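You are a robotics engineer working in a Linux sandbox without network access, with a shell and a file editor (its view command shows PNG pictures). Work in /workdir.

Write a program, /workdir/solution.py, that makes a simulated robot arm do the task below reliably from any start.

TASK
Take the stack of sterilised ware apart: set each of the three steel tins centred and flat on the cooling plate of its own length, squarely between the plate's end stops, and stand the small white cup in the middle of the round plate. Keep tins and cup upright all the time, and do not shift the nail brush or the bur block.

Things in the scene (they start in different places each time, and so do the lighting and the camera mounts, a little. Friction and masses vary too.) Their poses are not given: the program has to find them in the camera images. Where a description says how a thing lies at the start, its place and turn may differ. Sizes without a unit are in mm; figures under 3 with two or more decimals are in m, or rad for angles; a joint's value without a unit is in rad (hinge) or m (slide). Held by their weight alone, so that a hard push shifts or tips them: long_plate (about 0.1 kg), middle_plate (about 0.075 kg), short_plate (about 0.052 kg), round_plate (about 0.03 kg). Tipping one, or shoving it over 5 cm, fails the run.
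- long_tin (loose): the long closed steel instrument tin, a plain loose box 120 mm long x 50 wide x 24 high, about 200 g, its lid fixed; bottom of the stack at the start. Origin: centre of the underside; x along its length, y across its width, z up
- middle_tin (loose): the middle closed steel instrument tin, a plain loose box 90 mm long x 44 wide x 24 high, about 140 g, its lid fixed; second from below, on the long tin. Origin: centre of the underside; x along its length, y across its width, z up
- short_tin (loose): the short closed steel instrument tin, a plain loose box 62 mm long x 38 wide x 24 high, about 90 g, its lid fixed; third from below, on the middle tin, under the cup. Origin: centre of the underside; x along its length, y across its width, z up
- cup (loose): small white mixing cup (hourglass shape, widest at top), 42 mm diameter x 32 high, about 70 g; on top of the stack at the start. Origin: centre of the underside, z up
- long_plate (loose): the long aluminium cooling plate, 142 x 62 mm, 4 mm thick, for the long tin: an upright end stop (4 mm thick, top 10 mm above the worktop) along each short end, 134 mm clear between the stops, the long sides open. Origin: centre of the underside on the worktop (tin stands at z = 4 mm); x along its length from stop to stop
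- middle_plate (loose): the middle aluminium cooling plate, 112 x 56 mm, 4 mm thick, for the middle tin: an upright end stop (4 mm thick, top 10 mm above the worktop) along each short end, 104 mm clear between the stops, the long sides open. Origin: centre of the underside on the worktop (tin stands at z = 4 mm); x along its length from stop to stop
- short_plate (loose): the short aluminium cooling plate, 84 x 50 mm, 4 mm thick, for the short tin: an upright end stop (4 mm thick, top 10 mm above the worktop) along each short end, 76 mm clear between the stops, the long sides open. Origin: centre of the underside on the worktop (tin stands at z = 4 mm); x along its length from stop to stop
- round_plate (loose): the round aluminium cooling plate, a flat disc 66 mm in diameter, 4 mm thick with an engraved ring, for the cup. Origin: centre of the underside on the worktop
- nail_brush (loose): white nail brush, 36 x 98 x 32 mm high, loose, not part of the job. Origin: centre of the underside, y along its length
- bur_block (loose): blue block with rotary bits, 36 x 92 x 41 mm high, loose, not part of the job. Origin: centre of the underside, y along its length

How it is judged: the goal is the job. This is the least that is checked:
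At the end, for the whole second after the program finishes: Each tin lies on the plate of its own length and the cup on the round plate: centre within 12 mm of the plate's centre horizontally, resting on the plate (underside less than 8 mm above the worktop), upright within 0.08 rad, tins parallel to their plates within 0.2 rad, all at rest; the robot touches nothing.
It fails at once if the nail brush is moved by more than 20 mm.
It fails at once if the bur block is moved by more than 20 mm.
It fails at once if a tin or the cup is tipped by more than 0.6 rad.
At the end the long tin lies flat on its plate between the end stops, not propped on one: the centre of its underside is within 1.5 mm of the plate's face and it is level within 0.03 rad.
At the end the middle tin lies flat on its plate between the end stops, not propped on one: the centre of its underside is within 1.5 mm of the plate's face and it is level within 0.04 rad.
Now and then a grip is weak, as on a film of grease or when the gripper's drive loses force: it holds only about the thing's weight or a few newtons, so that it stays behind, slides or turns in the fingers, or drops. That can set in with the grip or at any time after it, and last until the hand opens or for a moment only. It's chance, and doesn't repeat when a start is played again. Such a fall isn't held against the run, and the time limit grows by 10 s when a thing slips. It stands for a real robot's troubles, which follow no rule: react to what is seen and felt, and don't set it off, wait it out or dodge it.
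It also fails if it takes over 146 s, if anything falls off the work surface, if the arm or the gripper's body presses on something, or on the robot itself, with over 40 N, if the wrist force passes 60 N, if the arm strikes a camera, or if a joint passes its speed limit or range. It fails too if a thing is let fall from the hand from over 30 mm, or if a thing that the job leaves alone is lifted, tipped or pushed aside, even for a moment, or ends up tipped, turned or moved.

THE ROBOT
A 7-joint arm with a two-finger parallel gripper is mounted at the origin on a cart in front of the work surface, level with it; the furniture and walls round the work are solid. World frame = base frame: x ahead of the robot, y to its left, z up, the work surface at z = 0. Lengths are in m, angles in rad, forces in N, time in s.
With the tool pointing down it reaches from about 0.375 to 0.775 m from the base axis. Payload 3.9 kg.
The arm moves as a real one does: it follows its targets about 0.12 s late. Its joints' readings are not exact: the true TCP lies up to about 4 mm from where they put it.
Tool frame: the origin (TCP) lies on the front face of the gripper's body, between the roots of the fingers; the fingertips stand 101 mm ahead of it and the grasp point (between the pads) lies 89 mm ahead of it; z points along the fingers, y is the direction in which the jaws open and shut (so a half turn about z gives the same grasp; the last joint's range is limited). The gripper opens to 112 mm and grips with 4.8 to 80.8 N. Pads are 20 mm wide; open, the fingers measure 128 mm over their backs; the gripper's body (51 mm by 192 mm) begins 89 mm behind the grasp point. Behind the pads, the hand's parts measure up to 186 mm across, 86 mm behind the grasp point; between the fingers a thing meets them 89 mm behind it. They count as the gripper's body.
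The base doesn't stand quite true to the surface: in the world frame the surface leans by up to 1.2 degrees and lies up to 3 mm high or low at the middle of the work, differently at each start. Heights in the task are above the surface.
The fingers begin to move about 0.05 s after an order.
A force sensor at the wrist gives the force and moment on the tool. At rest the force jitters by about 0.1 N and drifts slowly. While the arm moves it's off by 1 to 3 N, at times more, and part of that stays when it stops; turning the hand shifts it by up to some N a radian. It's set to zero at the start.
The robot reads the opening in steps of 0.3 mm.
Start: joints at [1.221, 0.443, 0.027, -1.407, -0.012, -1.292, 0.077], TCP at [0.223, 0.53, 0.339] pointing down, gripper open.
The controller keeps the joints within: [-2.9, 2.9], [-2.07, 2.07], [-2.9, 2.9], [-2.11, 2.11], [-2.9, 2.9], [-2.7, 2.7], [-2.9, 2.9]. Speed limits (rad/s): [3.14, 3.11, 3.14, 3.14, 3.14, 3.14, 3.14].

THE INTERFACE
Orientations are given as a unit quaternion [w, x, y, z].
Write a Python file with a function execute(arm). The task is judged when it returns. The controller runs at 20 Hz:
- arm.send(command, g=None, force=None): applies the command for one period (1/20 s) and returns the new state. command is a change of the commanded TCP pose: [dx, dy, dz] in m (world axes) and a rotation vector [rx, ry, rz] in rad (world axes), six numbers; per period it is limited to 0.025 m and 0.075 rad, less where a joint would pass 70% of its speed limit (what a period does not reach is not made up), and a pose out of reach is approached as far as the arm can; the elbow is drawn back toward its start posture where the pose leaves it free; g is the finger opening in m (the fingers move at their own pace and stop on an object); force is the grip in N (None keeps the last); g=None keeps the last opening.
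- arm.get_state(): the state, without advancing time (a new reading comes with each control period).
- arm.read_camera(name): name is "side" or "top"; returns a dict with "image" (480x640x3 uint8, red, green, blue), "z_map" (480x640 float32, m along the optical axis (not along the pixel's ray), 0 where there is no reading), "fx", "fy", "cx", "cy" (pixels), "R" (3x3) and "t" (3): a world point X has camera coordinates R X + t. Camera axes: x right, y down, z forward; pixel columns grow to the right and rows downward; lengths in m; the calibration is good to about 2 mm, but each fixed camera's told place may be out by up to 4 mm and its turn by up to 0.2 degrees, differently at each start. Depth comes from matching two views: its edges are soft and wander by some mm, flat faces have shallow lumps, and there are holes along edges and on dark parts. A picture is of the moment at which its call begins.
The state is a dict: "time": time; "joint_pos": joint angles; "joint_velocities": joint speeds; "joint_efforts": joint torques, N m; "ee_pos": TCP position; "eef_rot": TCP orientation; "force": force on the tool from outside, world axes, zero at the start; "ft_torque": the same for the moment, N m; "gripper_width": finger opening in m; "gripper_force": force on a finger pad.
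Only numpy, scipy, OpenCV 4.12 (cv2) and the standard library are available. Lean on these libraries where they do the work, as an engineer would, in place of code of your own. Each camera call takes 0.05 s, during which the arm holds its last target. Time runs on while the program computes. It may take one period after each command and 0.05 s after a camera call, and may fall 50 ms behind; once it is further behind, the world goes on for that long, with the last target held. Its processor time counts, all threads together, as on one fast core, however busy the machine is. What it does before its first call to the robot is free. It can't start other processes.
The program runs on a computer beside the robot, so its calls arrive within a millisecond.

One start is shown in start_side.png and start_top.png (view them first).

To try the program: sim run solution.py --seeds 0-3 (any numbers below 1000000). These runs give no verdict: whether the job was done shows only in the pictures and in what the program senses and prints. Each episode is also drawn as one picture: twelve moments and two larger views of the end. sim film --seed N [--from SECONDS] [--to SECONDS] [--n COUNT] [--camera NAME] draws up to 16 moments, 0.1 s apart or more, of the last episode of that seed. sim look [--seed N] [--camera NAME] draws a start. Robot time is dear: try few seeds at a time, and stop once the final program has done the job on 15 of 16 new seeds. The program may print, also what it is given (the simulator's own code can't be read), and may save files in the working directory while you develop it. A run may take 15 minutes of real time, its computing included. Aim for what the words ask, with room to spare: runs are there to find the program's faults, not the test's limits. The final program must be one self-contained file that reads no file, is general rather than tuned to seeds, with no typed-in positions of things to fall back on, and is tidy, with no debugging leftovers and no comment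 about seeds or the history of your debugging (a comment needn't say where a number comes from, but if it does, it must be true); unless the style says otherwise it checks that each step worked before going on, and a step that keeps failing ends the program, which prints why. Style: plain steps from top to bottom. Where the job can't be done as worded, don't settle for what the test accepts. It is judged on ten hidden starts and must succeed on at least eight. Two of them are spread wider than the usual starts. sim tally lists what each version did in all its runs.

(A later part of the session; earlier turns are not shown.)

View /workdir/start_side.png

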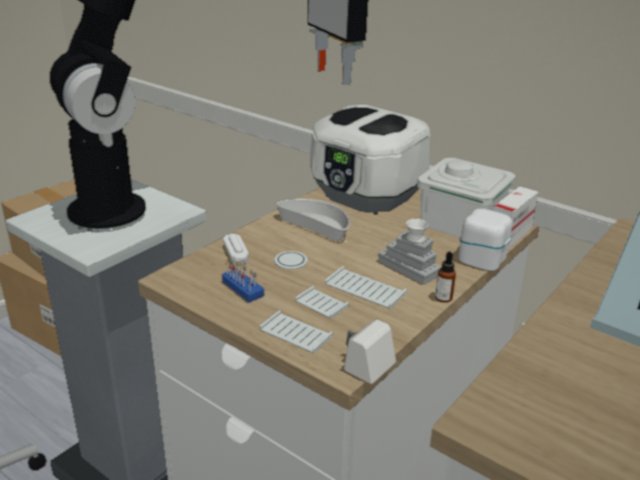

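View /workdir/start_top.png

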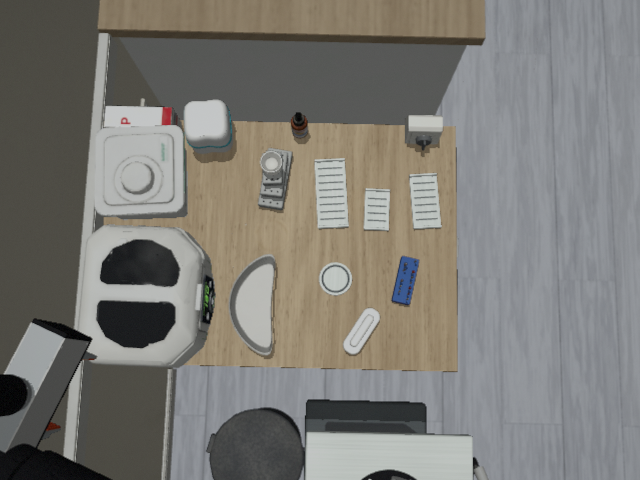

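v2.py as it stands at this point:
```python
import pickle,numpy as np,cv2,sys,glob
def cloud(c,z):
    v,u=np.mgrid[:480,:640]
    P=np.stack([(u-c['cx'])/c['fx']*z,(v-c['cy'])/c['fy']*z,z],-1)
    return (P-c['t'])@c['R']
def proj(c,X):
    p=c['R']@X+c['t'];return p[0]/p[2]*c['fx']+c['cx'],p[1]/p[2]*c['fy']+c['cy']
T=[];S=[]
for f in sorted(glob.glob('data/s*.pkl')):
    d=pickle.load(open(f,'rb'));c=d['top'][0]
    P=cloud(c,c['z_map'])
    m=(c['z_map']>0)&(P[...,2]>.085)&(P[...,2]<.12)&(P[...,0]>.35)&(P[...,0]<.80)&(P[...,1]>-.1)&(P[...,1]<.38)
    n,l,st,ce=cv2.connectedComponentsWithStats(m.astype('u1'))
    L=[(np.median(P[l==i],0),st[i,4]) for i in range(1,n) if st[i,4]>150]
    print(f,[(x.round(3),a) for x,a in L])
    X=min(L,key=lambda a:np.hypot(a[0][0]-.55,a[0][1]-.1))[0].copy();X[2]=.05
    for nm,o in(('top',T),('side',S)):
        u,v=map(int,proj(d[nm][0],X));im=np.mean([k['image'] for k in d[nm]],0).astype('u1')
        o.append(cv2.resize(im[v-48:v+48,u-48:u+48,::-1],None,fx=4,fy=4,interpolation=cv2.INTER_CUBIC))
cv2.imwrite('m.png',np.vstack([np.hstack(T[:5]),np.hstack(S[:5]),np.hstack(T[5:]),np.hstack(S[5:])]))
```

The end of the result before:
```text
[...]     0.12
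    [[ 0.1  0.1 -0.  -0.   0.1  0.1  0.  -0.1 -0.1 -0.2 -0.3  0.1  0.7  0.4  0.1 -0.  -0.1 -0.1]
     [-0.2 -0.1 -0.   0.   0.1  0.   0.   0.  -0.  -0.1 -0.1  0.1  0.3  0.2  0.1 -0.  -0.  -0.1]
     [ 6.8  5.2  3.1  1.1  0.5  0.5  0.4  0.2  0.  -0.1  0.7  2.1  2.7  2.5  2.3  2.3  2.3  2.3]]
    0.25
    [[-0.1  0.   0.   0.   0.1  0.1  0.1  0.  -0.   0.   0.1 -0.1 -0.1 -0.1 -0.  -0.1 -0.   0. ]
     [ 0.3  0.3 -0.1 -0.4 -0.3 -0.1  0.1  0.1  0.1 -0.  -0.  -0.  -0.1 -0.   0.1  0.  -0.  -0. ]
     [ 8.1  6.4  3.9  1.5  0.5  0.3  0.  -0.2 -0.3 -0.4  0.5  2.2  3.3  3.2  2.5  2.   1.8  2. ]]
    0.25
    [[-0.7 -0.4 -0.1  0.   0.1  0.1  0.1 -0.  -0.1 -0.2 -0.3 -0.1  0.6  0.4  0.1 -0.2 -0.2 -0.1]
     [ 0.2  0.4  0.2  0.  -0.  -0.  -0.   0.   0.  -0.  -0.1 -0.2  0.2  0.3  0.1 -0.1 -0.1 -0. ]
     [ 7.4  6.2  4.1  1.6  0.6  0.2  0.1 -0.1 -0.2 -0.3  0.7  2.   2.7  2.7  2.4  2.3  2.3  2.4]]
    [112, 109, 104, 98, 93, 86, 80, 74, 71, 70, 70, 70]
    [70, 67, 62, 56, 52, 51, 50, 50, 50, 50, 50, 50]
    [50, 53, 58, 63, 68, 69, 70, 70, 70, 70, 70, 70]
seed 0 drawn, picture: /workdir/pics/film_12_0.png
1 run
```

```bash
cd /workdir; cat > solution.py <<'E'
"""Take the stack apart: the cup goes on the round plate, each tin on its own plate.

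All planning is done in the worktop's frame: x and y as in the world, z the height
above the worktop.  Shapes are measured in the top camera's colour picture; depth
only gives rough heights.  A flat pose is an array [x, y, yaw].
"""
from dataclasses import dataclass

import cv2
import numpy as np
from scipy import ndimage, optimize
from scipy.spatial.transform import Rotation

cv2.setNumThreads(1)


@dataclass(frozen=True)
class Item:
    name: str
    length: float
    width: float
    height: float
    plate_length: float
    plate_width: float
    grip_force: float
    hole_rows: int          # rows of three holes in a tin's lid; 0 for the cup

    @property
    def is_round(self):
        return self.hole_rows == 0


ITEMS = (                   # from the top of the stack down
    Item("cup", 0.042, 0.042, 0.032, 0.066, 0.066, 20.0, 0),
    Item("short tin", 0.062, 0.038, 0.024, 0.084, 0.050, 40.0, 4),
    Item("middle tin", 0.090, 0.044, 0.024, 0.112, 0.056, 40.0, 6),
    Item("long tin", 0.120, 0.050, 0.024, 0.142, 0.062, 40.0, 8),
)
TIN_HEIGHT = 0.024
PLATE_HEIGHT = 0.004
BUR_BLOCK_HEIGHT = 0.041

PERIOD = 0.05
TIME_LIMIT = 146.0
FINGER_LENGTH = 0.101       # TCP to fingertips
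BODY_SIZE = (0.051, 0.192)
BODY_ABOVE_TIPS = 0.098
JAW_PLAY = 0.018            # how much wider than a thing the jaws open round it
TRAVEL_HEIGHT = 0.15        # of the fingertips, with the hand empty
PARK = (0.40, -0.25)        # hand beside the worktop, out of the camera's way
MAX_TRIES = 5

# The maps cover the arm's reach in front of it, in 1 mm cells.
CELL = 0.001
MAP_ORIGIN = np.array([0.20, -0.25])
MAP_SHAPE = (660, 850)
MAP_XY = MAP_ORIGIN + CELL * np.stack(np.indices(MAP_SHAPE), -1)


class StepFailed(Exception):
    """A step of the job did not work and is not worth another try."""


# ---------------------------------------------------------------- plane geometry

def wrap_half_turn(angle):
    return (angle + np.pi / 2) % np.pi - np.pi / 2


def turned(points, yaw):
    c, s = np.cos(yaw), np.sin(yaw)
    return np.asarray(points) @ np.array([[c, s], [-s, c]])


def placed(points, pose):
    return turned(points, pose[2]) + pose[:2]


def patch(length, width, pitch=0.006):
    """Points that cover a centred rectangle."""
    xs, ys = (np.linspace(-d / 2, d / 2, int(d / pitch) + 2) for d in (length, width))
    return np.stack(np.meshgrid(xs, ys), -1).reshape(-1, 2)


def outline(length, width, is_round=False):
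    """Points along a centred rectangle or circle."""
    if is_round:
        a = np.linspace(0, 2 * np.pi, 48, endpoint=False)
        return length / 2 * np.c_[np.cos(a), np.sin(a)]
    s, one = np.linspace(-0.9, 0.9, 16), np.ones(16)
    unit = np.r_[np.c_[s, one], np.c_[s, -one], np.c_[one, s], np.c_[-one, s]]
    return unit * [length / 2, width / 2]


def sample(grid, points, order=0):
    """Values of a map at worktop points."""
    cells = (np.asarray(points) - MAP_ORIGIN) / CELL
    return ndimage.map_coordinates(grid, np.moveaxis(cells, -1, 0), order=order, mode="nearest")


def disc(radius):
    size = 2 * round(radius / CELL) + 1
    return cv2.getStructuringElement(cv2.MORPH_ELLIPSE, (size, size))


def footprint(pose, length, width):
    """Mask of the map cells under a rectangle."""
    corners = placed(np.array([[1, 1], [1, -1], [-1, -1], [-1, 1]]) * [length / 2, width / 2], pose)
    cells = np.round((corners - MAP_ORIGIN) / CELL).astype(np.int32)
    return cv2.fillConvexPoly(np.zeros(MAP_SHAPE, np.uint8), cells[:, ::-1].copy(), 1) > 0


# ---------------------------------------------------------------- seeing

class Worktop:
    """The worktop's frame in the arm's coordinates, and the top camera's error."""

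    def __init__(self):
        self.tilt = Rotation.identity()
        self.origin = np.zeros(3)
        self.camera_shift = np.zeros(3)

    def to_world(self, points):
        return self.tilt.apply(points) + self.origin

    def from_world(self, points):
        return self.tilt.inv().apply(points - self.origin)


class Picture:
    """The mean of a few frames of one camera."""

    def __init__(self, arm, camera, worktop, frames=3):
        shots = [arm.read_camera(camera) for _ in range(frames)]
        self.calib, self.worktop = shots[0], worktop
        self.rgb = np.mean([s["image"] for s in shots], 0, dtype=np.float32) + 1
        depths = np.array([s["z_map"] for s in shots])
        self.depth = depths.sum(0) / np.maximum((depths > 0).sum(0), 1)
        self.log_light = np.log(self.rgb.sum(-1))
        # Red minus blue: about 0.11 on the wood, lit or shaded, and near 0 on the ware.
        self.warmth = (self.rgb[..., 0] - self.rgb[..., 2]) / self.rgb.sum(-1)

    def camera_pose(self):
        """R and t that take worktop coordinates to the camera's."""
        R, top = self.calib["R"], self.worktop
        return R @ top.tilt.as_matrix(), R @ (top.origin + top.camera_shift) + self.calib["t"]

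    def project(self, points):
        R, t = self.camera_pose()
        p, c = points @ R.T + t, self.calib
        return p[..., :2] / p[..., 2:] * [c["fx"], c["fy"]] + [c["cx"], c["cy"]]

    def cloud(self, depth_scale=1.0):
        R, t = self.camera_pose()
        c, (v, u) = self.calib, np.indices(self.depth.shape)
        rays = np.stack([(u - c["cx"]) / c["fx"], (v - c["cy"]) / c["fy"], np.ones(u.shape)], -1)
        return (rays * (depth_scale * self.depth)[..., None] - t) @ R

    def rectify(self, image, height):
        """An image layer as a map of the plane at the given height."""
        corners = np.array([[0, 0], [0, 500], [500, 0], [500, 500]], np.float32)
        pixels = self.project(np.c_[MAP_ORIGIN + CELL * corners[:, ::-1], np.full(4, height)])
        warp = cv2.getPerspectiveTransform(corners, pixels.astype(np.float32))
        return cv2.warpPerspective(image, warp, MAP_SHAPE[::-1], borderMode=cv2.BORDER_REPLICATE,
                                   flags=cv2.INTER_CUBIC | cv2.WARP_INVERSE_MAP)

    def bare_wood(self, cloud):
        """Mask of the pixels that show the worktop itself, within the maps."""
        cells = (cloud[..., :2] - MAP_ORIGIN) / CELL
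        level = (abs(cloud[..., 2]) < 0.025) & (cells > 0).all(-1) & (cells < MAP_SHAPE).all(-1)
        if not level.any():
            raise StepFailed("the worktop is not in the picture")
        wood = level & (self.warmth > np.percentile(self.warmth[level], 75) - 0.04)
        return ndimage.binary_erosion(wood | (self.depth == 0), iterations=4) & wood


def worktop_slope(picture):
    """dz/dx and dz/dy of the bare wood."""
    cloud = picture.cloud()
    points = cloud[picture.bare_wood(cloud)][::5]
    A = np.c_[points[:, :2], np.ones(len(points))]
    fit = optimize.least_squares(lambda p: A @ p - points[:, 2], np.zeros(3),
                                 loss="soft_l1", f_scale=0.003)
    return fit.x[:2]


class Scene:
    """Maps made from one picture of the top camera."""

    def __init__(self, picture, hand_xy):
        self.picture = picture
        cloud = picture.cloud()
        wood = picture.bare_wood(cloud)
        # Take out the depth's bias, so that the wood lies at height 0.
        cloud = picture.cloud(1 + np.median(cloud[wood, 2]) / np.median(picture.depth[wood]))

        valid = picture.depth > 0
        robot = ndimage.binary_dilation(valid & (cloud[..., 2] > 0.235), iterations=12)
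        robot |= np.linalg.norm(cloud[..., :2] - hand_xy, axis=-1) < 0.09
        points = cloud[valid & ~robot & (cloud[..., 2] > -0.03)]
        cells = np.round((points[:, :2] - MAP_ORIGIN) / CELL).astype(int)
        inside = (cells >= 0).all(1) & (cells < MAP_SHAPE).all(1)
        height = np.full(MAP_SHAPE, -1, np.float32)
        np.maximum.at(height, tuple(cells[inside].T), points[inside, 2])
        height = cv2.medianBlur(cv2.dilate(height, disc(0.002)), 5)
        self.height = cv2.morphologyEx(height, cv2.MORPH_CLOSE, disc(0.006))
        self.on_worktop = cv2.morphologyEx(np.uint8(self.height > -0.5), cv2.MORPH_CLOSE,
                                           np.ones((61, 61))) > 0

        wood_warmth = np.median(picture.warmth[wood])
        self.grey = np.clip((wood_warmth - picture.rectify(picture.warmth, PLATE_HEIGHT)) / 0.1, 0, 1)

        # Depth noise is not an obstacle; the burs are one, though too thin for the depth.
        self.obstacles = np.where(self.height > 0.013, self.height, 0).astype(np.float32)
        blue = cv2.morphologyEx(np.uint8(picture.rectify(picture.warmth, 0.02) < -0.17),
                                cv2.MORPH_OPEN, disc(0.003)) > 0
        self.obstacles[blue] = np.maximum(self.obstacles[blue], BUR_BLOCK_HEIGHT)


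def best_fit(terms, centres, yaws):
    """The pose at which a template scores highest, and that score.

    The template is a list of (map, points, weight); its score is the weighted sum of
    each map's mean under its points.
    """
    centres = MAP_XY[::2, ::2][centres[::2, ::2]]
    if len(centres) == 0:
        return None, -np.inf
    starts = np.round((centres - MAP_ORIGIN) / CELL).astype(int) @ [MAP_SHAPE[1], 1]
    scores = np.zeros((len(yaws), len(centres)), np.float32)
    for row, yaw in zip(scores, yaws):
        for grid, points, weight in terms:
            steps = np.round(turned(points, yaw) / CELL).astype(int) @ [MAP_SHAPE[1], 1]
            row += weight * grid.take(steps[:, None] + starts, mode="clip").mean(0)
    i, j = np.unravel_index(scores.argmax(), scores.shape)

    def cost(pose):
        return -sum(w * sample(grid, placed(points, pose), 1).mean() for grid, points, w in terms)

    start = np.r_[centres[j], yaws[i]]
    simplex = np.vstack([start, start + np.diag([0.001, 0.001, 0.02])])
    fit = optimize.minimize(cost, start, method="Nelder-Mead",
                            options=dict(initial_simplex=simplex, xatol=1e-4, fatol=1e-3))
    return np.r_[fit.x[:2], 0.0 if len(yaws) == 1 else wrap_half_turn(fit.x[2])], -fit.fun


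def find_plate(scene, item, near=None):
    """Pose of an item's plate: a low grey shape of the right size with wood round it."""
    length, width = item.plate_length, item.plate_width
    terms = [(scene.grey, outline(length - 0.003, width - 0.003, item.is_round), 1),
             (scene.grey, outline(length + 0.003, width + 0.003, item.is_round), -1)]
    if near is None:
        low_grey = np.uint8((scene.grey > 0.5) & (abs(scene.height) < 0.018))
        centres = cv2.erode(low_grey, disc(width / 2 - 0.006)) > 0
        yaws = np.arange(0, np.pi, 0.06)
    else:
        centres = footprint(near, 0.03, 0.03)
        yaws = near[2] + np.arange(-0.3, 0.31, 0.05)
    pose, score = best_fit(terms, centres, [0.0] if item.is_round else yaws)
    return pose, score


def lid_template(item, light):
    """A lid shows a grid of dark holes, with an edge round it."""
    ring = [(0, 4), (0, -4), (4, 0), (-4, 0), (3, 3), (3, -3), (-3, 3), (-3, -3)]
    darkest_round = np.min([np.roll(light, shift, (0, 1)) for shift in ring], 0)
    holes = np.clip((darkest_round - light) / 0.15, 0, 1)
    edges = np.clip(cv2.morphologyEx(light, cv2.MORPH_GRADIENT, disc(0.001)) / 0.15, 0, 1)
    xs = np.linspace(-1, 1, item.hole_rows) * (item.length / 2 - 0.009)
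    ys = np.linspace(-1, 1, 3) * 0.28 * item.width
    return [(cv2.GaussianBlur(holes, (0, 0), 0.7), np.stack(np.meshgrid(xs, ys), -1).reshape(-1, 2), 0.2),
            (edges, outline(item.length, item.width)[::2], 1.0)]


def rim_template(item, light):
    """The cup's rim shows as a thin bright ring."""
    bright = np.clip(cv2.morphologyEx(light, cv2.MORPH_TOPHAT, disc(0.003)) / 0.12, 0, 1)
    return [(bright, outline(item.width + d, item.width + d, True), weight)
            for d, weight in ((-0.002, 1.0), (-0.009, -0.5), (0.005, -0.5))]


def find_item(scene, item, plates):
    """Pose of an item and the height of its underside, wherever it stands."""
    on_plate = np.zeros(MAP_SHAPE, bool)
    for other, plate in plates.items():
        on_plate |= footprint(plate, other.plate_length, other.plate_width)
    top = cv2.blur(scene.height, (11, 11))
    best = (-np.inf, None, None)
    for tins_under in range(len(ITEMS) - ITEMS.index(item) + (item is ITEMS[-1])):
        for support, region in ((0.0, ~on_plate), (PLATE_HEIGHT, on_plate)):
            base = support + tins_under * TIN_HEIGHT
            # The depth reads the hollow cup about as high as a tin.
            at_level = abs(top - (base + TIN_HEIGHT)) < 0.012
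            centres = region & (cv2.erode(np.uint8(at_level), disc(0.006)) > 0)
            if not centres.any():
                continue
            light = scene.picture.rectify(scene.picture.log_light, base + item.height)
            if item.is_round:
                pose, score = best_fit(rim_template(item, light), centres, [0.0])
            else:
                pose, score = best_fit(lid_template(item, light), centres, np.arange(0, np.pi, 0.045))
            if score > best[0]:
                best = (score, pose, base)
    return best


def sight_hand(picture, tips, yaw):
    """How far from its reported place the top camera sees the gripper's body."""
    half_x, half_y, top = 0.0253, 0.0948, FINGER_LENGTH + 0.109
    ys, xs = np.linspace(-0.088, -0.048, 20), np.linspace(-0.021, 0.021, 20)
    one = np.ones(20)
    # The right-hand end of its top face, clear of the wrist: both long edges, and both
    # edges of the black end cap.  Each comes with the way in which the light falls off.
    lines = [(np.c_[half_x * one, ys], (1, 0), False), (np.c_[-half_x * one, ys], (-1, 0), False),
             (np.c_[xs, -(half_y - 0.004) * one], (0, -1), True), (np.c_[xs, -half_y * one], (0, 1), True)]

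    def light(points, shift):
        xy = turned(points + shift, yaw) + tips[:2]
        uv = picture.project(np.c_[xy, np.full(len(xy), tips[2] + top)])
        return ndimage.map_coordinates(layers, [np.repeat([[0], [1]], len(uv), 1),
                                                np.tile(uv[:, 1], (2, 1)), np.tile(uv[:, 0], (2, 1))], order=1)

    layers = np.stack([picture.log_light, 6 * picture.warmth])

    def contrast(line, shift):
        points, way, signed = line
        step = light(points, shift - 0.001 * np.array(way)) - light(points, shift + 0.001 * np.array(way))
        return np.tanh(step[0]).mean() if signed else np.tanh(np.linalg.norm(step, axis=0) / 0.3).mean()

    shifts = np.arange(-0.014, 0.014, 0.00025)
    along_x = [contrast(lines[0], [s, 0]) + contrast(lines[1], [s, 0]) for s in shifts]
    dx = shifts[ndimage.gaussian_filter1d(along_x, 2).argmax()]
    along_y = [contrast(lines[2], [dx, s]) + contrast(lines[3], [dx, s]) for s in shifts]
    dy = shifts[ndimage.gaussian_filter1d(along_y, 2).argmax()]
    print(f"hand seen {dx * 1000:.1f}, {dy * 1000:.1f} mm off; scores {max(along_x):.2f} {max(along_y):.2f}")
    return turned([dx, dy], yaw)


# ---------------------------------------------------------------- moving

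class Hand:
    """Moves the fingertips.  A hand pose is [x, y, z, yaw, roll] in the worktop's frame,
    the tool pointing down; at yaw 0 the jaws shut along y."""

    def __init__(self, arm, worktop):
        self.arm, self.worktop = arm, worktop
        self.state = arm.get_state()
        self.sent = [self.tcp()] * 4        # the latest TCP targets, oldest first
        self.target = self.pose()
        self.held_width = None

    def tcp(self):
        return np.array(self.state["ee_pos"]), Rotation.from_quat(self.state["eef_rot"], scalar_first=True)

    def pose(self):
        position, rotation = self.tcp()
        tips = self.worktop.from_world(position + rotation.apply([0, 0, FINGER_LENGTH]))
        upright = self.worktop.tilt.inv() * rotation * Rotation.from_euler("x", np.pi)
        yaw, _, roll = upright.as_euler("ZYX")
        return np.r_[tips, yaw, roll]

    def step(self, pose, servo=True, **gripper):
        """One control period.  The servo takes out what the arm lags beyond its usual delay."""
        rotation = self.worktop.tilt * Rotation.from_euler("ZX", [pose[3], pose[4] + np.pi])
        position = self.worktop.to_world(pose[:3]) - rotation.apply([0, 0, FINGER_LENGTH])
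        command = np.r_[position - self.sent[-1][0], (rotation * self.sent[-1][1].inv()).as_rotvec()]
        if servo:
            now_position, now_rotation = self.tcp()
            due = 0.6 * self.sent[-3][0] + 0.4 * self.sent[-4][0]
            command[:3] += 0.12 * np.clip(due - now_position, -0.004, 0.004)
            command[3:] += 0.08 * np.clip((self.sent[-3][1] * now_rotation.inv()).as_rotvec(), -0.02, 0.02)
        self.state = self.arm.send(command, **gripper)
        self.sent = self.sent[1:] + [(position, rotation)]
        self.target = np.array(pose)

    def lost_grip(self):
        return self.held_width is not None and self.state["gripper_width"] < self.held_width - 0.008

    def follow(self, poses, speed, **gripper):
        """Run smoothly through poses.  Stops and returns False if the held thing is lost."""
        poses = np.vstack([self.target, poses])
        legs = np.diff(poses, axis=0)
        seconds = np.maximum(np.linalg.norm(legs[:, :3], axis=1) / speed, abs(legs[:, 3:]).max(1) / 1.2)
        clock = np.r_[0, np.cumsum(seconds + 1e-9)]
        ramp = np.minimum(*(np.minimum(np.arange(1, int(clock[-1] / PERIOD) + 9) / 8, 1)[::d] for d in (1, -1)))
        for t in np.cumsum(ramp) / ramp.sum() * clock[-1]:
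            self.step(np.array([np.interp(t, clock, column) for column in poses.T]), **gripper)
            if self.lost_grip():
                return False
        return True

    def move_to_height(self, z, speed):
        return self.follow(np.r_[self.target[:2], z, self.target[3:]], speed)

    def settle(self):
        for count in range(30):
            self.step(self.target)
            miss = self.pose() - self.target
            if count >= 3 and np.linalg.norm(miss[:3]) < 0.0007 and abs(miss[3]) < 0.006:
                return
        if np.linalg.norm(miss[:3]) > 0.004:
            raise StepFailed(f"the arm does not reach {self.target.round(3)}")

    def travel(self, pose, opening=None):
        """Rise to the travel height and go, empty, to above a pose."""
        over = np.r_[pose[:2], max(pose[2], TRAVEL_HEIGHT), pose[3:]]
        if self.target[2] < TRAVEL_HEIGHT - 0.01:
            self.move_to_height(TRAVEL_HEIGHT, 0.22)
        self.follow(over, 0.38, g=opening)

    def feel_down(self, z, speed):
        """Lower to a height; stop and return True if something is in the way."""
        forces = [self.state["force"][2]] * 8
        pose, waited = self.target.copy(), 0
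        while waited < 4 and not self.lost_grip():
            waited += pose[2] <= z
            pose[2] = max(z, pose[2] - speed * PERIOD)
            self.step(pose)
            forces.append(self.state["force"][2])
            if forces[-1] - np.median(forces[-12:-3]) > 5.0:
                pose[2] = self.pose()[2]
                for _ in range(3):
                    self.step(pose, servo=False)
                return True
        return False

    def jaws(self, opening, force=None):
        """Move the fingers until they come to rest; returns the opening."""
        widths = []
        while len(widths) < 5 or (np.ptp(widths[-3:]) > 0.0005 and len(widths) < 40):
            self.step(self.target, servo=False, g=opening, force=force)
            widths.append(self.state["gripper_width"])
        return widths[-1]


# ---------------------------------------------------------------- planning

def body_overlap(obstacles, pose):
    """How far the gripper's body, at a hand pose, reaches below the obstacles under it."""
    points = patch(*BODY_SIZE)
    sin, cos = np.sin(pose[4]), np.cos(pose[4])
    heights = pose[2] + BODY_ABOVE_TIPS * cos + points[:, 1] * sin
    points[:, 1] = points[:, 1] * cos - BODY_ABOVE_TIPS * sin
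    return (sample(obstacles, placed(points, pose[[0, 1, 3]])) - heights).max()


def finger_overlap(obstacles, pose, opening):
    """How far the open fingers, at a hand pose, reach below the obstacles under them."""
    fingers = np.vstack([patch(0.024, 0.012, 0.004) + [0, side * (opening / 2 + 0.006)] for side in (1, -1)])
    return sample(obstacles, placed(fingers, pose[[0, 1, 3]])).max() - pose[2]


def plan_grasp(scene, item, start, base, goal):
    """Hand poses for picking an item up at start and for setting it down at goal.

    The plain grasp is across the middle.  If the hand would not fit, it grips off the
    middle or leans a little away from what is in its way.
    """
    opening = item.width + JAW_PLAY
    tall = cv2.dilate(scene.obstacles, disc(0.010))
    beside = np.where(footprint(start, item.length + 0.02, item.width + 0.02), 0, scene.obstacles)
    tips_above_base = 0.010 if item.is_round else 0.006

    def fit(flat_pose, z, yaw, shift):
        options = []
        for roll in (0, 0.05, -0.05, 0.1, -0.1, 0.16, -0.16):
            xy = flat_pose[:2] + turned([shift, 0.009 * np.sin(roll)], yaw)
            pose = np.r_[xy, z + tips_above_base + 0.02 * abs(roll), yaw, roll]
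            clash = max(body_overlap(tall, pose) + 0.006, 0) + max(finger_overlap(beside, pose, opening) - 0.004, 0)
            options.append((1000 * clash + 30 * abs(roll), pose))
            if clash == 0:
                break
        return min(options, key=lambda option: option[0])

    if item.is_round:
        choices = [(yaw, yaw, 0.0, 0.5 * abs(yaw)) for yaw in np.linspace(-1.5, 1.5, 13)]
    else:
        turn = wrap_half_turn(goal[2] - start[2])
        middle = wrap_half_turn(goal[2] - turn / 2)
        choices = [(middle - turn / 2, middle + turn / 2, shift * item.length, 12 * abs(shift))
                   for shift in (0, 0.08, -0.08, 0.16, -0.16, 0.24, -0.24)]
    plans = []
    for pick_yaw, place_yaw, shift, cost in choices:
        pick_cost, pick = fit(start, base, pick_yaw, shift)
        place_cost, place = fit(goal, PLATE_HEIGHT, place_yaw, shift)
        plans.append((cost + pick_cost + place_cost, pick, place))
    cost, pick, place = min(plans, key=lambda plan: plan[0])
    print("  plan", round(cost, 1), pick.round(3), place.round(3))
    return pick, place


def plan_carry(scene, item, start, base, pick, place):
    """A low route for a held item, round the other things rather than over them."""
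    obstacles = scene.obstacles.copy()
    own = footprint(start, item.length + 0.024, item.width + 0.024)
    obstacles[own] = np.minimum(obstacles[own], base)
    obstacles = cv2.dilate(obstacles, disc(0.012))
    load = placed(patch(item.length, item.width + 0.02, 0.012),
                  np.r_[turned(start[:2] - pick[:2], -pick[3]), 0])
    body = patch(*BODY_SIZE, 0.012)
    off_worktop = cv2.dilate(np.uint8(~scene.on_worktop), np.ones((81, 81)))

    s = np.linspace(0, 1, 40)[:, None]
    chord = place[:2] - pick[:2]
    routes = []
    for bow in np.linspace(-0.6, 0.6, 13):
        route = pick + s * (place - pick)
        route[:, :2] += 4 * s * (1 - s) * bow * turned(chord, np.pi / 2)
        under_load, under_body = (
            sample(obstacles, np.array([placed(points, p[[0, 1, 3]]) for p in route])).max(1)
            for points in (load, body))
        along = np.r_[0, np.cumsum(np.linalg.norm(np.diff(route[:, :2], axis=0), axis=1))]
        needed = np.maximum(np.maximum(under_load, 0.008) + 0.028, under_body + 0.02 - BODY_ABOVE_TIPS)
        route[:, 2] = (needed - 0.8 * abs(along[:, None] - along)).max(1)
        radius = np.linalg.norm(route[:, :2], axis=1)
        astray = sample(off_worktop, route[:, :2]) | (radius < 0.38) | (radius > 0.77)
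        routes.append(((along[-1] + 0.01) * (1 + 150 * under_load.mean() + 30 * astray.mean()), route))
    return min(routes, key=lambda route: route[0])[1]


# ---------------------------------------------------------------- the steps

def look(hand):
    """Take the arm out of the way and map the worktop."""
    hand.travel(np.r_[PARK, TRAVEL_HEIGHT, 0, 0])
    return Scene(Picture(hand.arm, "top", hand.worktop), PARK)


def calibrate(hand, picture):
    """Feel the worktop's height on a bare spot, and match the camera to the arm there."""
    worktop = hand.worktop
    scene = Scene(picture, hand.target[:2])
    room = CELL * ndimage.distance_transform_edt((scene.grey < 0.5) & (abs(scene.height) < 0.013))
    low = cv2.dilate(np.uint8(scene.obstacles > 0.07), np.ones((3, 3)))
    headroom = CELL * ndimage.distance_transform_edt(low == 0)
    off_middle = np.linalg.norm(MAP_XY - MAP_XY[room > 0].mean(0), axis=-1)
    reach = np.linalg.norm(MAP_XY, axis=-1)
    usable = (room > 0.024) & (headroom > 0.12) & (reach > 0.42) & (reach < 0.72)
    if not usable.any():
        raise StepFailed("no bare spot on which to feel the worktop")
    spot = MAP_XY[usable][off_middle[usable].argmin()]
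    yaw = np.arctan2(spot[1], spot[0])

    hand.follow(np.r_[spot, hand.target[2] + 0.03, yaw, 0], 0.38, g=0.0, force=20.0)
    hand.move_to_height(0.035, 0.25)
    hand.settle()
    shift = sight_hand(Picture(hand.arm, "top", worktop), hand.pose()[:3], hand.pose()[3])
    worktop.camera_shift[:2] = shift

    hand.move_to_height(0.015, 0.08)
    if not hand.feel_down(-0.015, 0.015):
        raise StepFailed("the fingertips do not find the worktop")
    worktop.origin[2] += hand.target[2]
    print(f"worktop felt at {hand.target[2] * 1000:.1f} mm", spot)
    hand.target[2] = 0.0


def move_item(hand, scene, item, start, base, goal):
    """Pick an item up and set it down at goal.  Returns what went wrong, or None."""
    pick, place = plan_grasp(scene, item, start, base, goal)
    route = plan_carry(scene, item, start, base, pick, place)
    opening = item.width + JAW_PLAY

    hand.travel(pick, opening)
    hand.move_to_height(pick[2] + 0.032, 0.2)
    hand.settle()
    if hand.feel_down(pick[2], 0.035) and hand.target[2] > base + item.height - 0.010:
        return "the hand met something on the way down"
    width = hand.jaws(0.0, item.grip_force)
    print(f"  gripped {width * 1000:.1f} mm at {hand.state['time']:.1f} s, {hand.state['gripper_force']:.1f} N")
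    if abs(width - item.width) > 0.006:
        hand.jaws(opening)
        return f"the jaws shut to {width * 1000:.0f} mm"

    hand.held_width = width
    held = hand.move_to_height(route[0, 2], 0.1) and hand.follow(route, 0.22)
    if held:
        held = hand.move_to_height(place[2] + 0.022, 0.1)
    if held:
        hand.settle()
        touched = hand.feel_down(place[2] - 0.005, 0.018)
        print(f"  touched {touched} at {(hand.target[2] - place[2]) * 1000:.1f} mm", (1000*(hand.pose()-place)).round(1))
        held = not hand.lost_grip()
    hand.held_width = None
    if not held:
        return "it slipped out of the hand"
    hand.jaws(opening)
    return None


def put_on_plate(hand, scene, item, plates):
    """Move an item until the camera shows it centred on its plate; returns the last scene."""
    for tries in range(MAX_TRIES + 1):
        score, pose, base = find_item(scene, item, plates)
        plate = plates[item]
        miss = turned(pose[:2] - plate[:2], -plate[2])
        skew = wrap_half_turn(pose[2] - plate[2])
        print(f"{item.name}: t={hand.arm.get_state()['time']:.1f} score {score:.2f} base {base} miss {(miss * 1000).round(1)} skew {skew:.3f}")
        if np.linalg.norm(miss) < 0.005 or tries == 1:
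            return scene
        trouble = move_item(hand, scene, item, pose, base, plate)
        print("  ", trouble)
        scene = look(hand)


def execute(arm):
    try:
        worktop = Worktop()
        picture = Picture(arm, "top", worktop)
        slope = np.mean([worktop_slope(p) for p in (picture, Picture(arm, "side", worktop))], 0)
        worktop.tilt = Rotation.from_rotvec([slope[1], -slope[0], 0])
        worktop.origin[2] = -slope @ [0.55, 0.12]
        hand = Hand(arm, worktop)
        calibrate(hand, picture)
        scene = Scene(picture, (0, 0))
        plates = {item: find_plate(scene, item)[0] for item in ITEMS}
        for item in ITEMS:
            scene = put_on_plate(hand, scene, item, plates)
    except StepFailed as failure:
        print("Stopped:", failure)
E
cat > dev.py <<'E'
import pickle,time,traceback,numpy as np
src=open('/workdir/solution.py').read()
import types,sys
M=types.ModuleType('sol');sys.modules['sol']=M;exec(compile(src,'solution.py','exec'),M.__dict__)
class Rec:
    def __init__(s,a):s.a=a;s.log=[]
    def get_state(s):return s.a.get_state()
    def read_camera(s,n):return s.a.read_camera(n)
    def send(s,c,**k):
        r=s.a.send(c,**k);s.log.append((r,c,k));return r
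def execute(arm):
    r=Rec(arm);pics=[];P=M.Picture.__init__
    def init(self,a,cam,w,*k):
        st=arm.get_state();P(self,a,cam,w,*k);pics.append((cam,st,self))
    M.Picture.__init__=init
    try:M.execute(r)
    except Exception:traceback.print_exc(file=sys.stdout)
    w=pics[0][2].worktop
    f='data/r_%d.pkl'%(time.time_ns()//1000%10**10);print('saved',f)
    pickle.dump(dict(log=r.log,w=w.__dict__,pics=[(c,st,{k:v for k,v in p.__dict__.items() if k!='worktop'}) for c,st,p in pics]),open(f,'wb'))
E
cat > t1.py <<'E'
import pickle,glob,time,numpy as np,cv2,solution as S
from scipy.spatial.transform import Rotation
class A:
    def __init__(s,d):s.d=d;s.i=0
    def read_camera(s,n):s.i+=1;return s.d[n][s.i%4]
o=[]
for f in sorted(glob.glob('data/s*.pkl')):
    a=A(pickle.load(open(f,'rb')));w=S.Worktop();t0=time.time()
    p=S.Picture(a,'top',w);sl=np.mean([S.worktop_slope(q) for q in(p,S.Picture(a,'side',w))],0)
    w.tilt=Rotation.from_rotvec([sl[1],-sl[0],0]);w.origin[2]=-sl@[.55,.12];t1=time.time()
    sc=S.Scene(p,(.22,.53));t2=time.time()
    pl={i:S.find_plate(sc,i) for i in S.ITEMS};t3=time.time()
    r=S.find_item(sc,S.ITEMS[0],{i:v[0] for i,v in pl.items()})
    print(f,np.degrees(sl).round(2),[round(v[1],2) for v in pl.values()],r,np.diff([t0,t1,t2,t3,time.time()]).round(2))
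    im=np.clip(p.rectify(p.rgb,.004),0,255).astype('u1')[...,::-1].copy()
    for i,v in pl.items():
        for q in S.placed(S.outline(i.plate_length,i.plate_width,i.is_round),v[0]):cv2.circle(im,tuple(((q-S.MAP_ORIGIN)*1000).round().astype(int)[::-1]),1,(0,0,255),-1)
    o.append(im)
    if len(o)==1:o.append(cv2.applyColorMap(np.clip(sc.obstacles/.15*255+40*sc.on_worktop,0,255).astype('u1'),cv2.COLORMAP_TURBO))
cv2.imwrite('m.png',np.vstack([np.hstack(o[:2]),np.hstack(o[4:6])]))
E
python3 t1.py
```

View /workdir/m.png

```text
data/s0.pkl [-1.18  0.02] [np.float64(0.86), np.float64(0.76), np.float64(0.85), np.float64(0.79)] (np.float64(0.793239176273346), array([0.44424176, 0.04732803, 0.        ]), 0.07200000000000001) [0.1  0.13 0.15 0.08]
data/s1.pkl [-0.09  0.88] [np.float64(0.8), np.float64(0.75), np.float64(0.69), np.float64(0.68)] (np.float64(0.690676212310791), array([0.45040876, 0.06471932, 0.        ]), 0.07200000000000001) [0.17 0.12 0.2  0.08]
data/s10.pkl [-0.97  0.78] [np.float64(0.85), np.float64(0.81), np.float64(0.73), np.float64(0.75)] (np.float64(0.7131468057632446), array([0.54325431, 0.15358834, 0.        ]), 0.07200000000000001) [0.1  0.09 0.13 0.09]
data/s11.pkl [ 0.3  -0.24] [np.float64(0.85), np.float64(0.75), np.float64(0.79), np.float64(0.82)] (np.float64(0.6109740734100342), array([0.67778051, 0.07941607, 0.        ]), 0.07200000000000001) [0.09 0.09 0.13 0.08]
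data/s12.pkl [ 0.53 -0.52] [np.float64(0.84), np.float64(0.79), np.float64(0.72), np.float64(0.67)] (np.float64(0.7258856296539307), array([0.59042708, 0.33319561, 0.        ]), 0.07200000000000001) [0.09 0.09 0.14 0.09]
data/s3.pkl [0.95 0.27] [np.float64(0.88), np.float64(0.71), np.float64(0.78), np.float64(0.76)] (np.float64(0.7816423773765564), array([0.55246808, 0.20047097, 0.        ]), 0.07200000000000001) [0.1  0.1  0.14 0.09]
data/s4.pkl [-0.45 -0.03] [np.float64(0.87), np.float64(0.69), np.float64(0.79), np.float64(0.75)] (np.float64(0.6575747132301331), array([0.68987992, 0.0675038 , 0.        ]), 0.07200000000000001) [0.1  0.09 0.14 0.08]
data/s6.pkl [-0.67  0.41] [np.float64(0.84), np.float64(0.71), np.float64(0.75), np.float64(0.74)] (np.float64(0.6619393229484558), array([0.5663034 , 0.15752325, 0.        ]), 0.07200000000000001) [0.09 0.09 0.14 0.09]
data/s8.pkl [-0.9  -0.01] [np.float64(0.89), np.float64(0.84), np.float64(0.73), np.float64(0.82)] (np.float64(0.7589614391326904), array([0.62388838, 0.07762947, 0.        ]), 0.07200000000000001) [0.09 0.09 0.14 0.08]
data/s9.pkl [-0.83 -0.23] [np.float64(0.88), np.float64(0.78), np.float64(0.75), np.float64(0.83)] (np.float64(0.7176496386528015), array([0.50484445, 0.06794251, 0.        ]), 0.07200000000000001) [0.09 0.09 0.14 0.08]
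```

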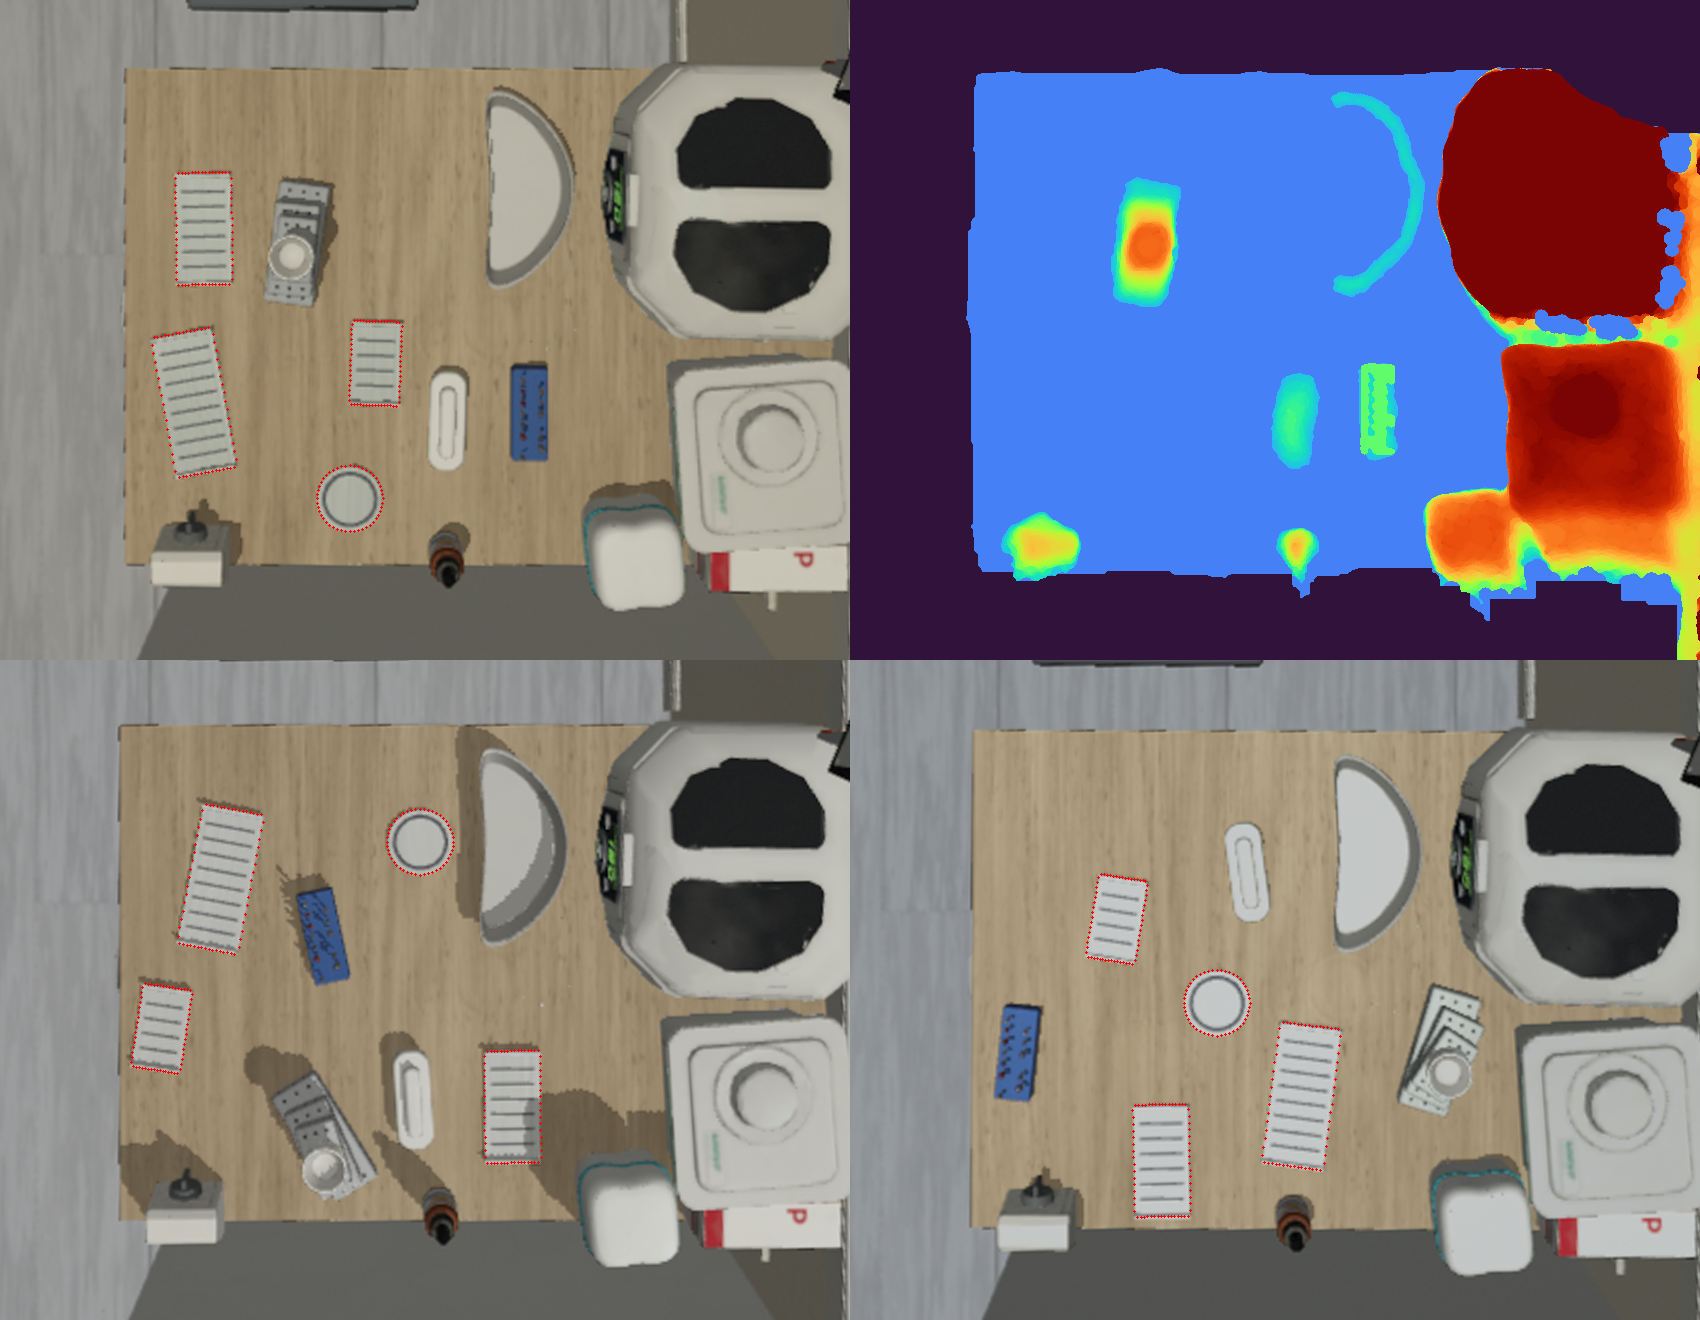

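```bash
cd /workdir; sim run dev.py --seeds 0
```

```text
seed 0: stopped at 56.70 s: the program stopped with an error, or used up its computing time (56.7 s, 1.35 s of it while the program computed)
  peaks (forces smoothed over 0.04 s; joint_speed as a share of its limit): {'wrist_N': 37.1, 'joint_speed': 0.31}
  printed:
    Traceback (most recent call last):
      File "/workdir/dev.py", line 20, in execute
        pickle.dump(dict(log=r.log,w=w.__dict__,pics=[(c,st,{k:v for k,v in p.__dict__.items() if k!='worktop'}) for c,st,p in pics]),open(f,'wb'))
        ~~~~~~~~~~~^^^^^^^^^^^^^^^^^^^^^^^^^^^^^^^^^^^^^^^^^^^^^^^^^^^^^^^^^^^^^^^^^^^^^^^^^^^^^^^^^^^^^^^^^^^^^^^^^^^^^^^^^^^^^^^^^^^^^^^^^^^^^^^^
    OSError: [Errno 27] File too large
    hand seen 1.3, -1.7 mm off; scores 1.46 1.55
    worktop felt at 3.0 mm [0.547 0.176]
    cup: t=6.5 score 0.69 base 0.07200000000000001 miss [-142.4  109.2] skew 0.000
      plan 0.0 [0.448 0.066 0.082 0.    0.   ] [ 0.591 -0.043  0.014  0.     0.   ]
      gripped 39.8 mm at 11.3 s, 19.8 N
      touched True at 0.3 mm [-0.2 -0.   0.2  0.  -0.3]
       None
    cup: t=19.5 score 0.59 base 0.004 miss [ 0.1 -0.4] skew 0.000
    short tin: t=19.6 score 0.98 base 0.048 miss [ 12.3 148.2] skew 0.113
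      plan 0 [0.448 0.066 0.054 0.203 0.   ] [ 0.449 -0.083  0.01   0.09   0.   ]
      gripped 37.7 mm at 23.9 s, 40.0 N
      touched True at 0.1 mm [-0.2  0.1  0.2  0.2  0.3]
       None
    short tin: t=31.6 score 1.02 base 0.004 miss [-0.1  0.7] skew 0.004
    middle tin: t=31.7 score 0.88 base 0.024 miss [-161.5  -21.3] skew 0.368
      plan 0 [0.45  0.068 0.03  0.167 0.   ] [ 0.613  0.057  0.01  -0.201  0.   ]
      gripped 43.9 mm at 36.1 s, 40.0 N
      touched True at 0.5 mm [-0.1 -0.1  0.4  0.  -0.7]
       None
    middle tin: t=43.6 score 1.03 base 0.004 miss [ 1.7 -0.7] skew 0.002
    long tin: t=43.6 score 0.99 base 0.0 miss [-118.2 -205.7] skew 0.371
      plan 0 [0.45  0.069 0.006 0.176 0.   ] [ 0.606  0.248  0.01  -0.196  0.   ]
      gripped 49.7 mm at 48.1 s, 40.0 N
      touched True at -0.2 mm [ 0.  -0.1 -0.2  0.1 -0.8]
       None
    long tin: t=56.7 score 0.95 base 0.004 miss [ 5.2 -1.5] skew 0.001
    saved data/r_4350908544.pkl
seed 0 drawn, picture: /workdir/pics/film_13_0.png
1 run
```

View /workdir/pics/film_13_0.png

```bash
cd /workdir; ls -la data/r_*; rm data/r_*; python3 - <<'E'
s=open('dev.py').read()
i=s.index("    f='data/r_")
s=s[:i]+'''    f='data/r_%d'%(time.time_ns()//1000%10**10);print('saved',f)
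    pickle.dump(dict(log=r.log,w=w.__dict__),open(f+'_log.pkl','wb'))
    for i,(c,st,p) in enumerate(pics):
        pickle.dump(dict(cam=c,st=st,calib={k:v for k,v in p.calib.items() if k not in('image','z_map')},rgb=p.rgb.astype('f2'),depth=p.depth.astype('f4')),open(f+'_p%02d.pkl'%i,'wb'))
'''
open('dev.py','w').write(s)
E
sim run dev.py --seeds 20,23,34
```

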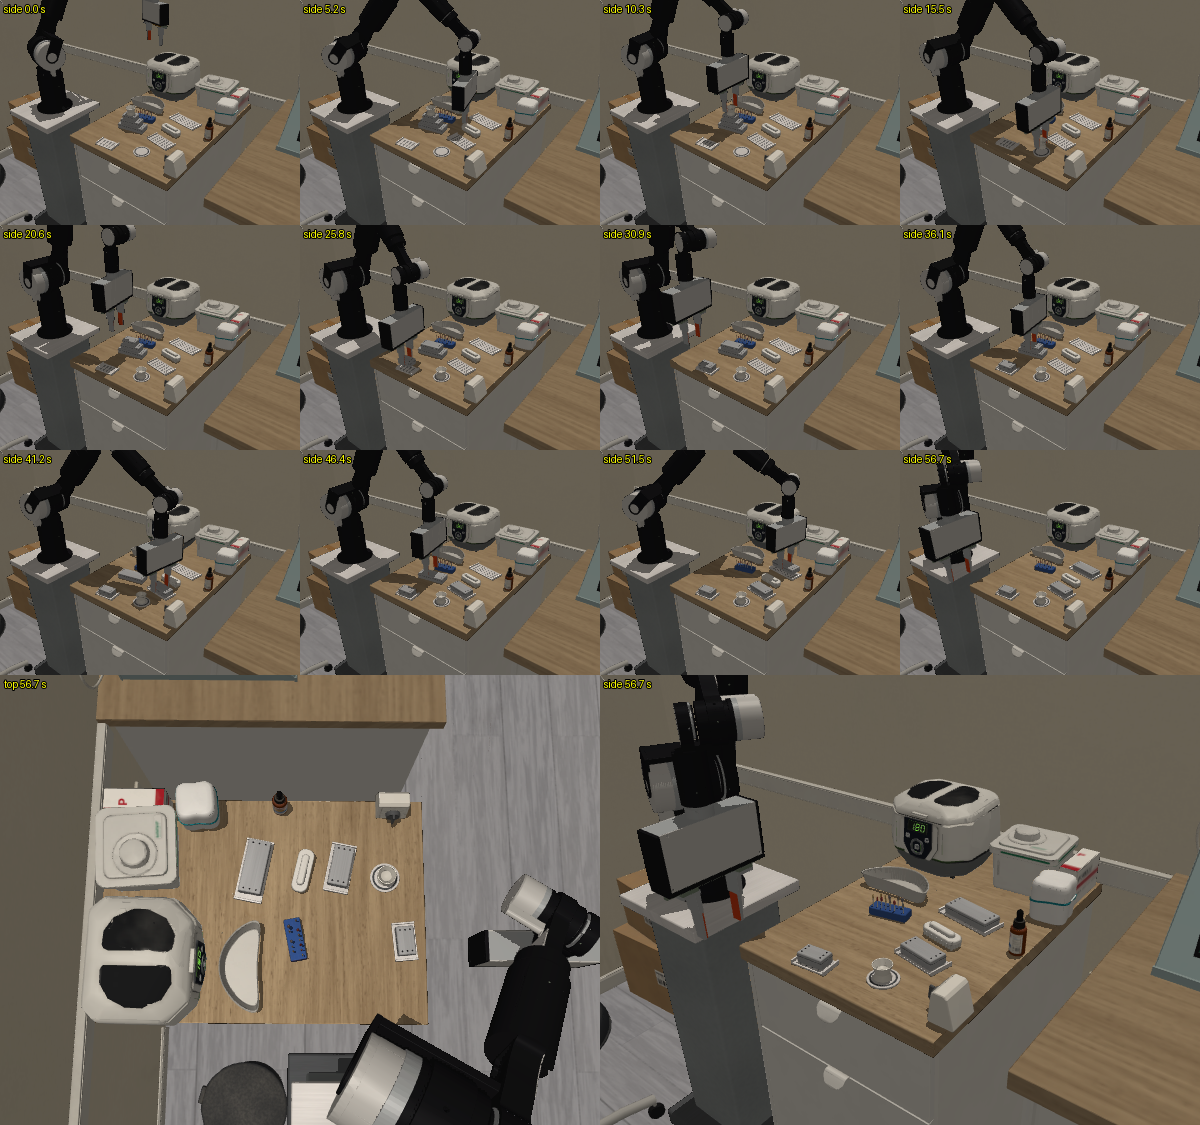

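```text
-rw-r--r-- 1 agent agent 67108864 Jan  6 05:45 data/r_4350908544.pkl
seed 20: ran (51.52 s, 1.52 s of it while the program computed)
  peaks (forces smoothed over 0.04 s; joint_speed as a share of its limit): {'wrist_N': 36.6, 'joint_speed': 0.35}
  printed:
    hand seen -3.5, -4.2 mm off; scores 1.17 1.55
    worktop felt at 1.9 mm [0.509 0.19 ]
    cup: t=6.6 score 0.60 base 0.07200000000000001 miss [  86.8 -108.6] skew 0.000
      plan 0.0 [0.517 0.049 0.082 0.    0.   ] [0.43  0.157 0.014 0.    0.   ]
      gripped 39.8 mm at 11.2 s, 19.7 N
      touched True at -1.6 mm [ 0.1 -0.2 -1.7 -0.   0.7]
       None
    cup: t=20.0 score 0.47 base 0.004 miss [-0.2 -3.1] skew 0.000
    short tin: t=20.1 score 0.96 base 0.0 miss [ 21.6 -86.4] skew -0.411
      plan 0 [ 0.598  0.173  0.006 -0.218  0.   ] [0.561 0.254 0.01  0.193 0.   ]
      gripped 36.0 mm at 25.3 s, 39.7 N
      touched True at 4.3 mm [-0.  -0.1  3.9  0.4 -0.1]
       None
    short tin: t=32.9 score 0.95 base 0.004 miss [29.2 -1. ] skew -0.005
    middle tin: t=33.0 score 0.90 base 0.004 miss [ -9.7 -88.7] skew 0.284
      plan 8.3 [0.573 0.257 0.01  0.195 0.   ] [ 0.591  0.346  0.013 -0.09   0.16 ]
      gripped 35.7 mm at 38.4 s, 40.0 N
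       the jaws shut to 36 mm
    middle tin: t=42.0 score 0.86 base 0.004 miss [ -8.3 -94.1] skew 0.290
    long tin: t=42.1 score 0.65 base 0.004 miss [-72.7 199. ] skew -0.365
      plan 0 [ 0.586  0.26   0.01  -0.354  0.   ] [0.661 0.062 0.01  0.011 0.   ]
      gripped 42.6 mm at 46.6 s, 33.2 N
       the jaws shut to 43 mm
    long tin: t=50.2 score 0.68 base 0.0 miss [-61.5 223.9] skew -0.399
    saved data/r_4405035834
seed 23: ran (59.23 s, 1.43 s of it while the program computed)
  peaks (forces smoothed over 0.04 s; joint_speed as a share of its limit): {'wrist_N': 42.31, 'joint_speed': 0.58}
  printed:
    hand seen -1.7, -3.2 mm off; scores 1.37 1.58
    worktop felt at 3.7 mm [0.502 0.126]
    cup: t=6.5 score 0.62 base 0.07200000000000001 miss [-129.8 -123.8] skew 0.000
      plan 0.0 [ 0.574 -0.004  0.082  0.     0.   ] [0.704 0.12  0.014 0.    0.   ]
      gripped 39.5 mm at 11.1 s, 19.7 N
      touched True at -1.2 mm [ 0.  -0.1 -1.3 -0.1 -0.3]
       None
    cup: t=20.1 score 0.46 base 0.004 miss [ 1.7 -0.6] skew 0.000
    short tin: t=20.2 score 1.01 base 0.048 miss [  22.7 -158.7] skew -0.806
      plan 0 [ 0.575 -0.004  0.054 -0.924  0.   ] [ 0.571  0.156  0.01  -0.118  0.   ]
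      gripped 37.7 mm at 24.3 s, 40.0 N
      touched True at -1.6 mm [-0.5 -0.2 -1.6  0.7 -0.6]
       None
    short tin: t=32.5 score 0.91 base 0.0 miss [-165.7  -27.9] skew -0.104
    middle tin: t=32.6 score 0.98 base 0.024 miss [139.2  53.3] skew -0.951
      plan 0 [ 0.572 -0.003  0.03  -1.015  0.   ] [ 0.43  -0.047  0.01  -0.063  0.   ]
      gripped 43.9 mm at 37.0 s, 40.0 N
      touched True at -1.2 mm [-0.8  0.  -1.3  0.6 -0.4]
       None
    middle tin: t=44.2 score 0.85 base 0.004 miss [-11.5   2.4] skew 0.005
    long tin: t=44.2 score 1.01 base 0.0 miss [  11.8 -253.3] skew -0.843
      plan 0 [ 0.575 -0.006  0.006 -1.001  0.   ] [ 0.603  0.246  0.01  -0.158  0.   ]
      gripped 49.7 mm at 48.7 s, 40.0 N
      touched True at -1.5 mm [-0.3 -0.1 -1.4  0.5 -0.5]
       None
    long tin: t=57.9 score 0.90 base 0.004 miss [2.1 0.2] skew 0.026
    saved data/r_4409223358
seed 34: ran (48.61 s, 1.41 s of it while the program computed)
  peaks (forces smoothed over 0.04 s; joint_speed as a share of its limit): {'wrist_N': 36.71, 'joint_speed': 0.5}
  printed:
    hand seen -6.0, -3.2 mm off; scores 1.72 0.92
    worktop felt at -2.1 mm [0.495 0.207]
    cup: t=6.8 score 0.76 base 0.07200000000000001 miss [ -35.  -268.9] skew 0.000
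      plan 0.6 [ 0.543  0.069  0.082 -1.25   0.   ] [ 0.578  0.338  0.014 -1.25   0.   ]
      gripped 39.8 mm at 12.2 s, 19.9 N
      touched True at -2.2 mm [-0.  -0.1 -2.3  0.3 -1. ]
       None
    cup: t=21.0 score 0.53 base 0.004 miss [ 0.3 -0.4] skew 0.000
    short tin: t=21.1 score 0.95 base 0.0 miss [158.1 -54.2] skew 0.066
      plan 0 [ 0.609 -0.039  0.006  0.225  0.   ] [ 0.445 -0.01   0.01   0.159  0.   ]
      gripped 36.0 mm at 25.6 s, 39.5 N
      touched True at 4.4 mm [-0.1 -0.2  3.7 -0.  -0.3]
       None
    short tin: t=32.4 score 0.95 base 0.004 miss [-1.5  0.9] skew 0.005
    middle tin: t=32.5 score 0.87 base 0.004 miss [-220.7  -76. ] skew 0.119
      plan 0 [ 0.46  -0.008  0.01   0.186  0.   ] [0.675 0.083 0.01  0.068 0.   ]
      gripped 36.0 mm at 37.0 s, 39.3 N
       the jaws shut to 36 mm
    middle tin: t=39.8 score 0.92 base 0.004 miss [-221.   -73.1] skew 0.052
    long tin: t=39.9 score 0.73 base 0.004 miss [  43.5 -132.8] skew 0.143
      plan 0 [ 0.461 -0.004  0.01   0.201  0.   ] [0.41  0.126 0.01  0.058 0.   ]
      gripped 36.0 mm at 44.4 s, 39.7 N
       the jaws shut to 36 mm
    long tin: t=47.3 score 0.74 base 0.004 miss [  43.4 -132.5] skew 0.143
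    saved data/r_4407749879
seed 20 drawn, picture: /workdir/pics/film_16_20.png
seed 23 drawn, picture: /workdir/pics/film_16_23.png
seed 34 drawn, picture: /workdir/pics/film_16_34.png
3 run
```

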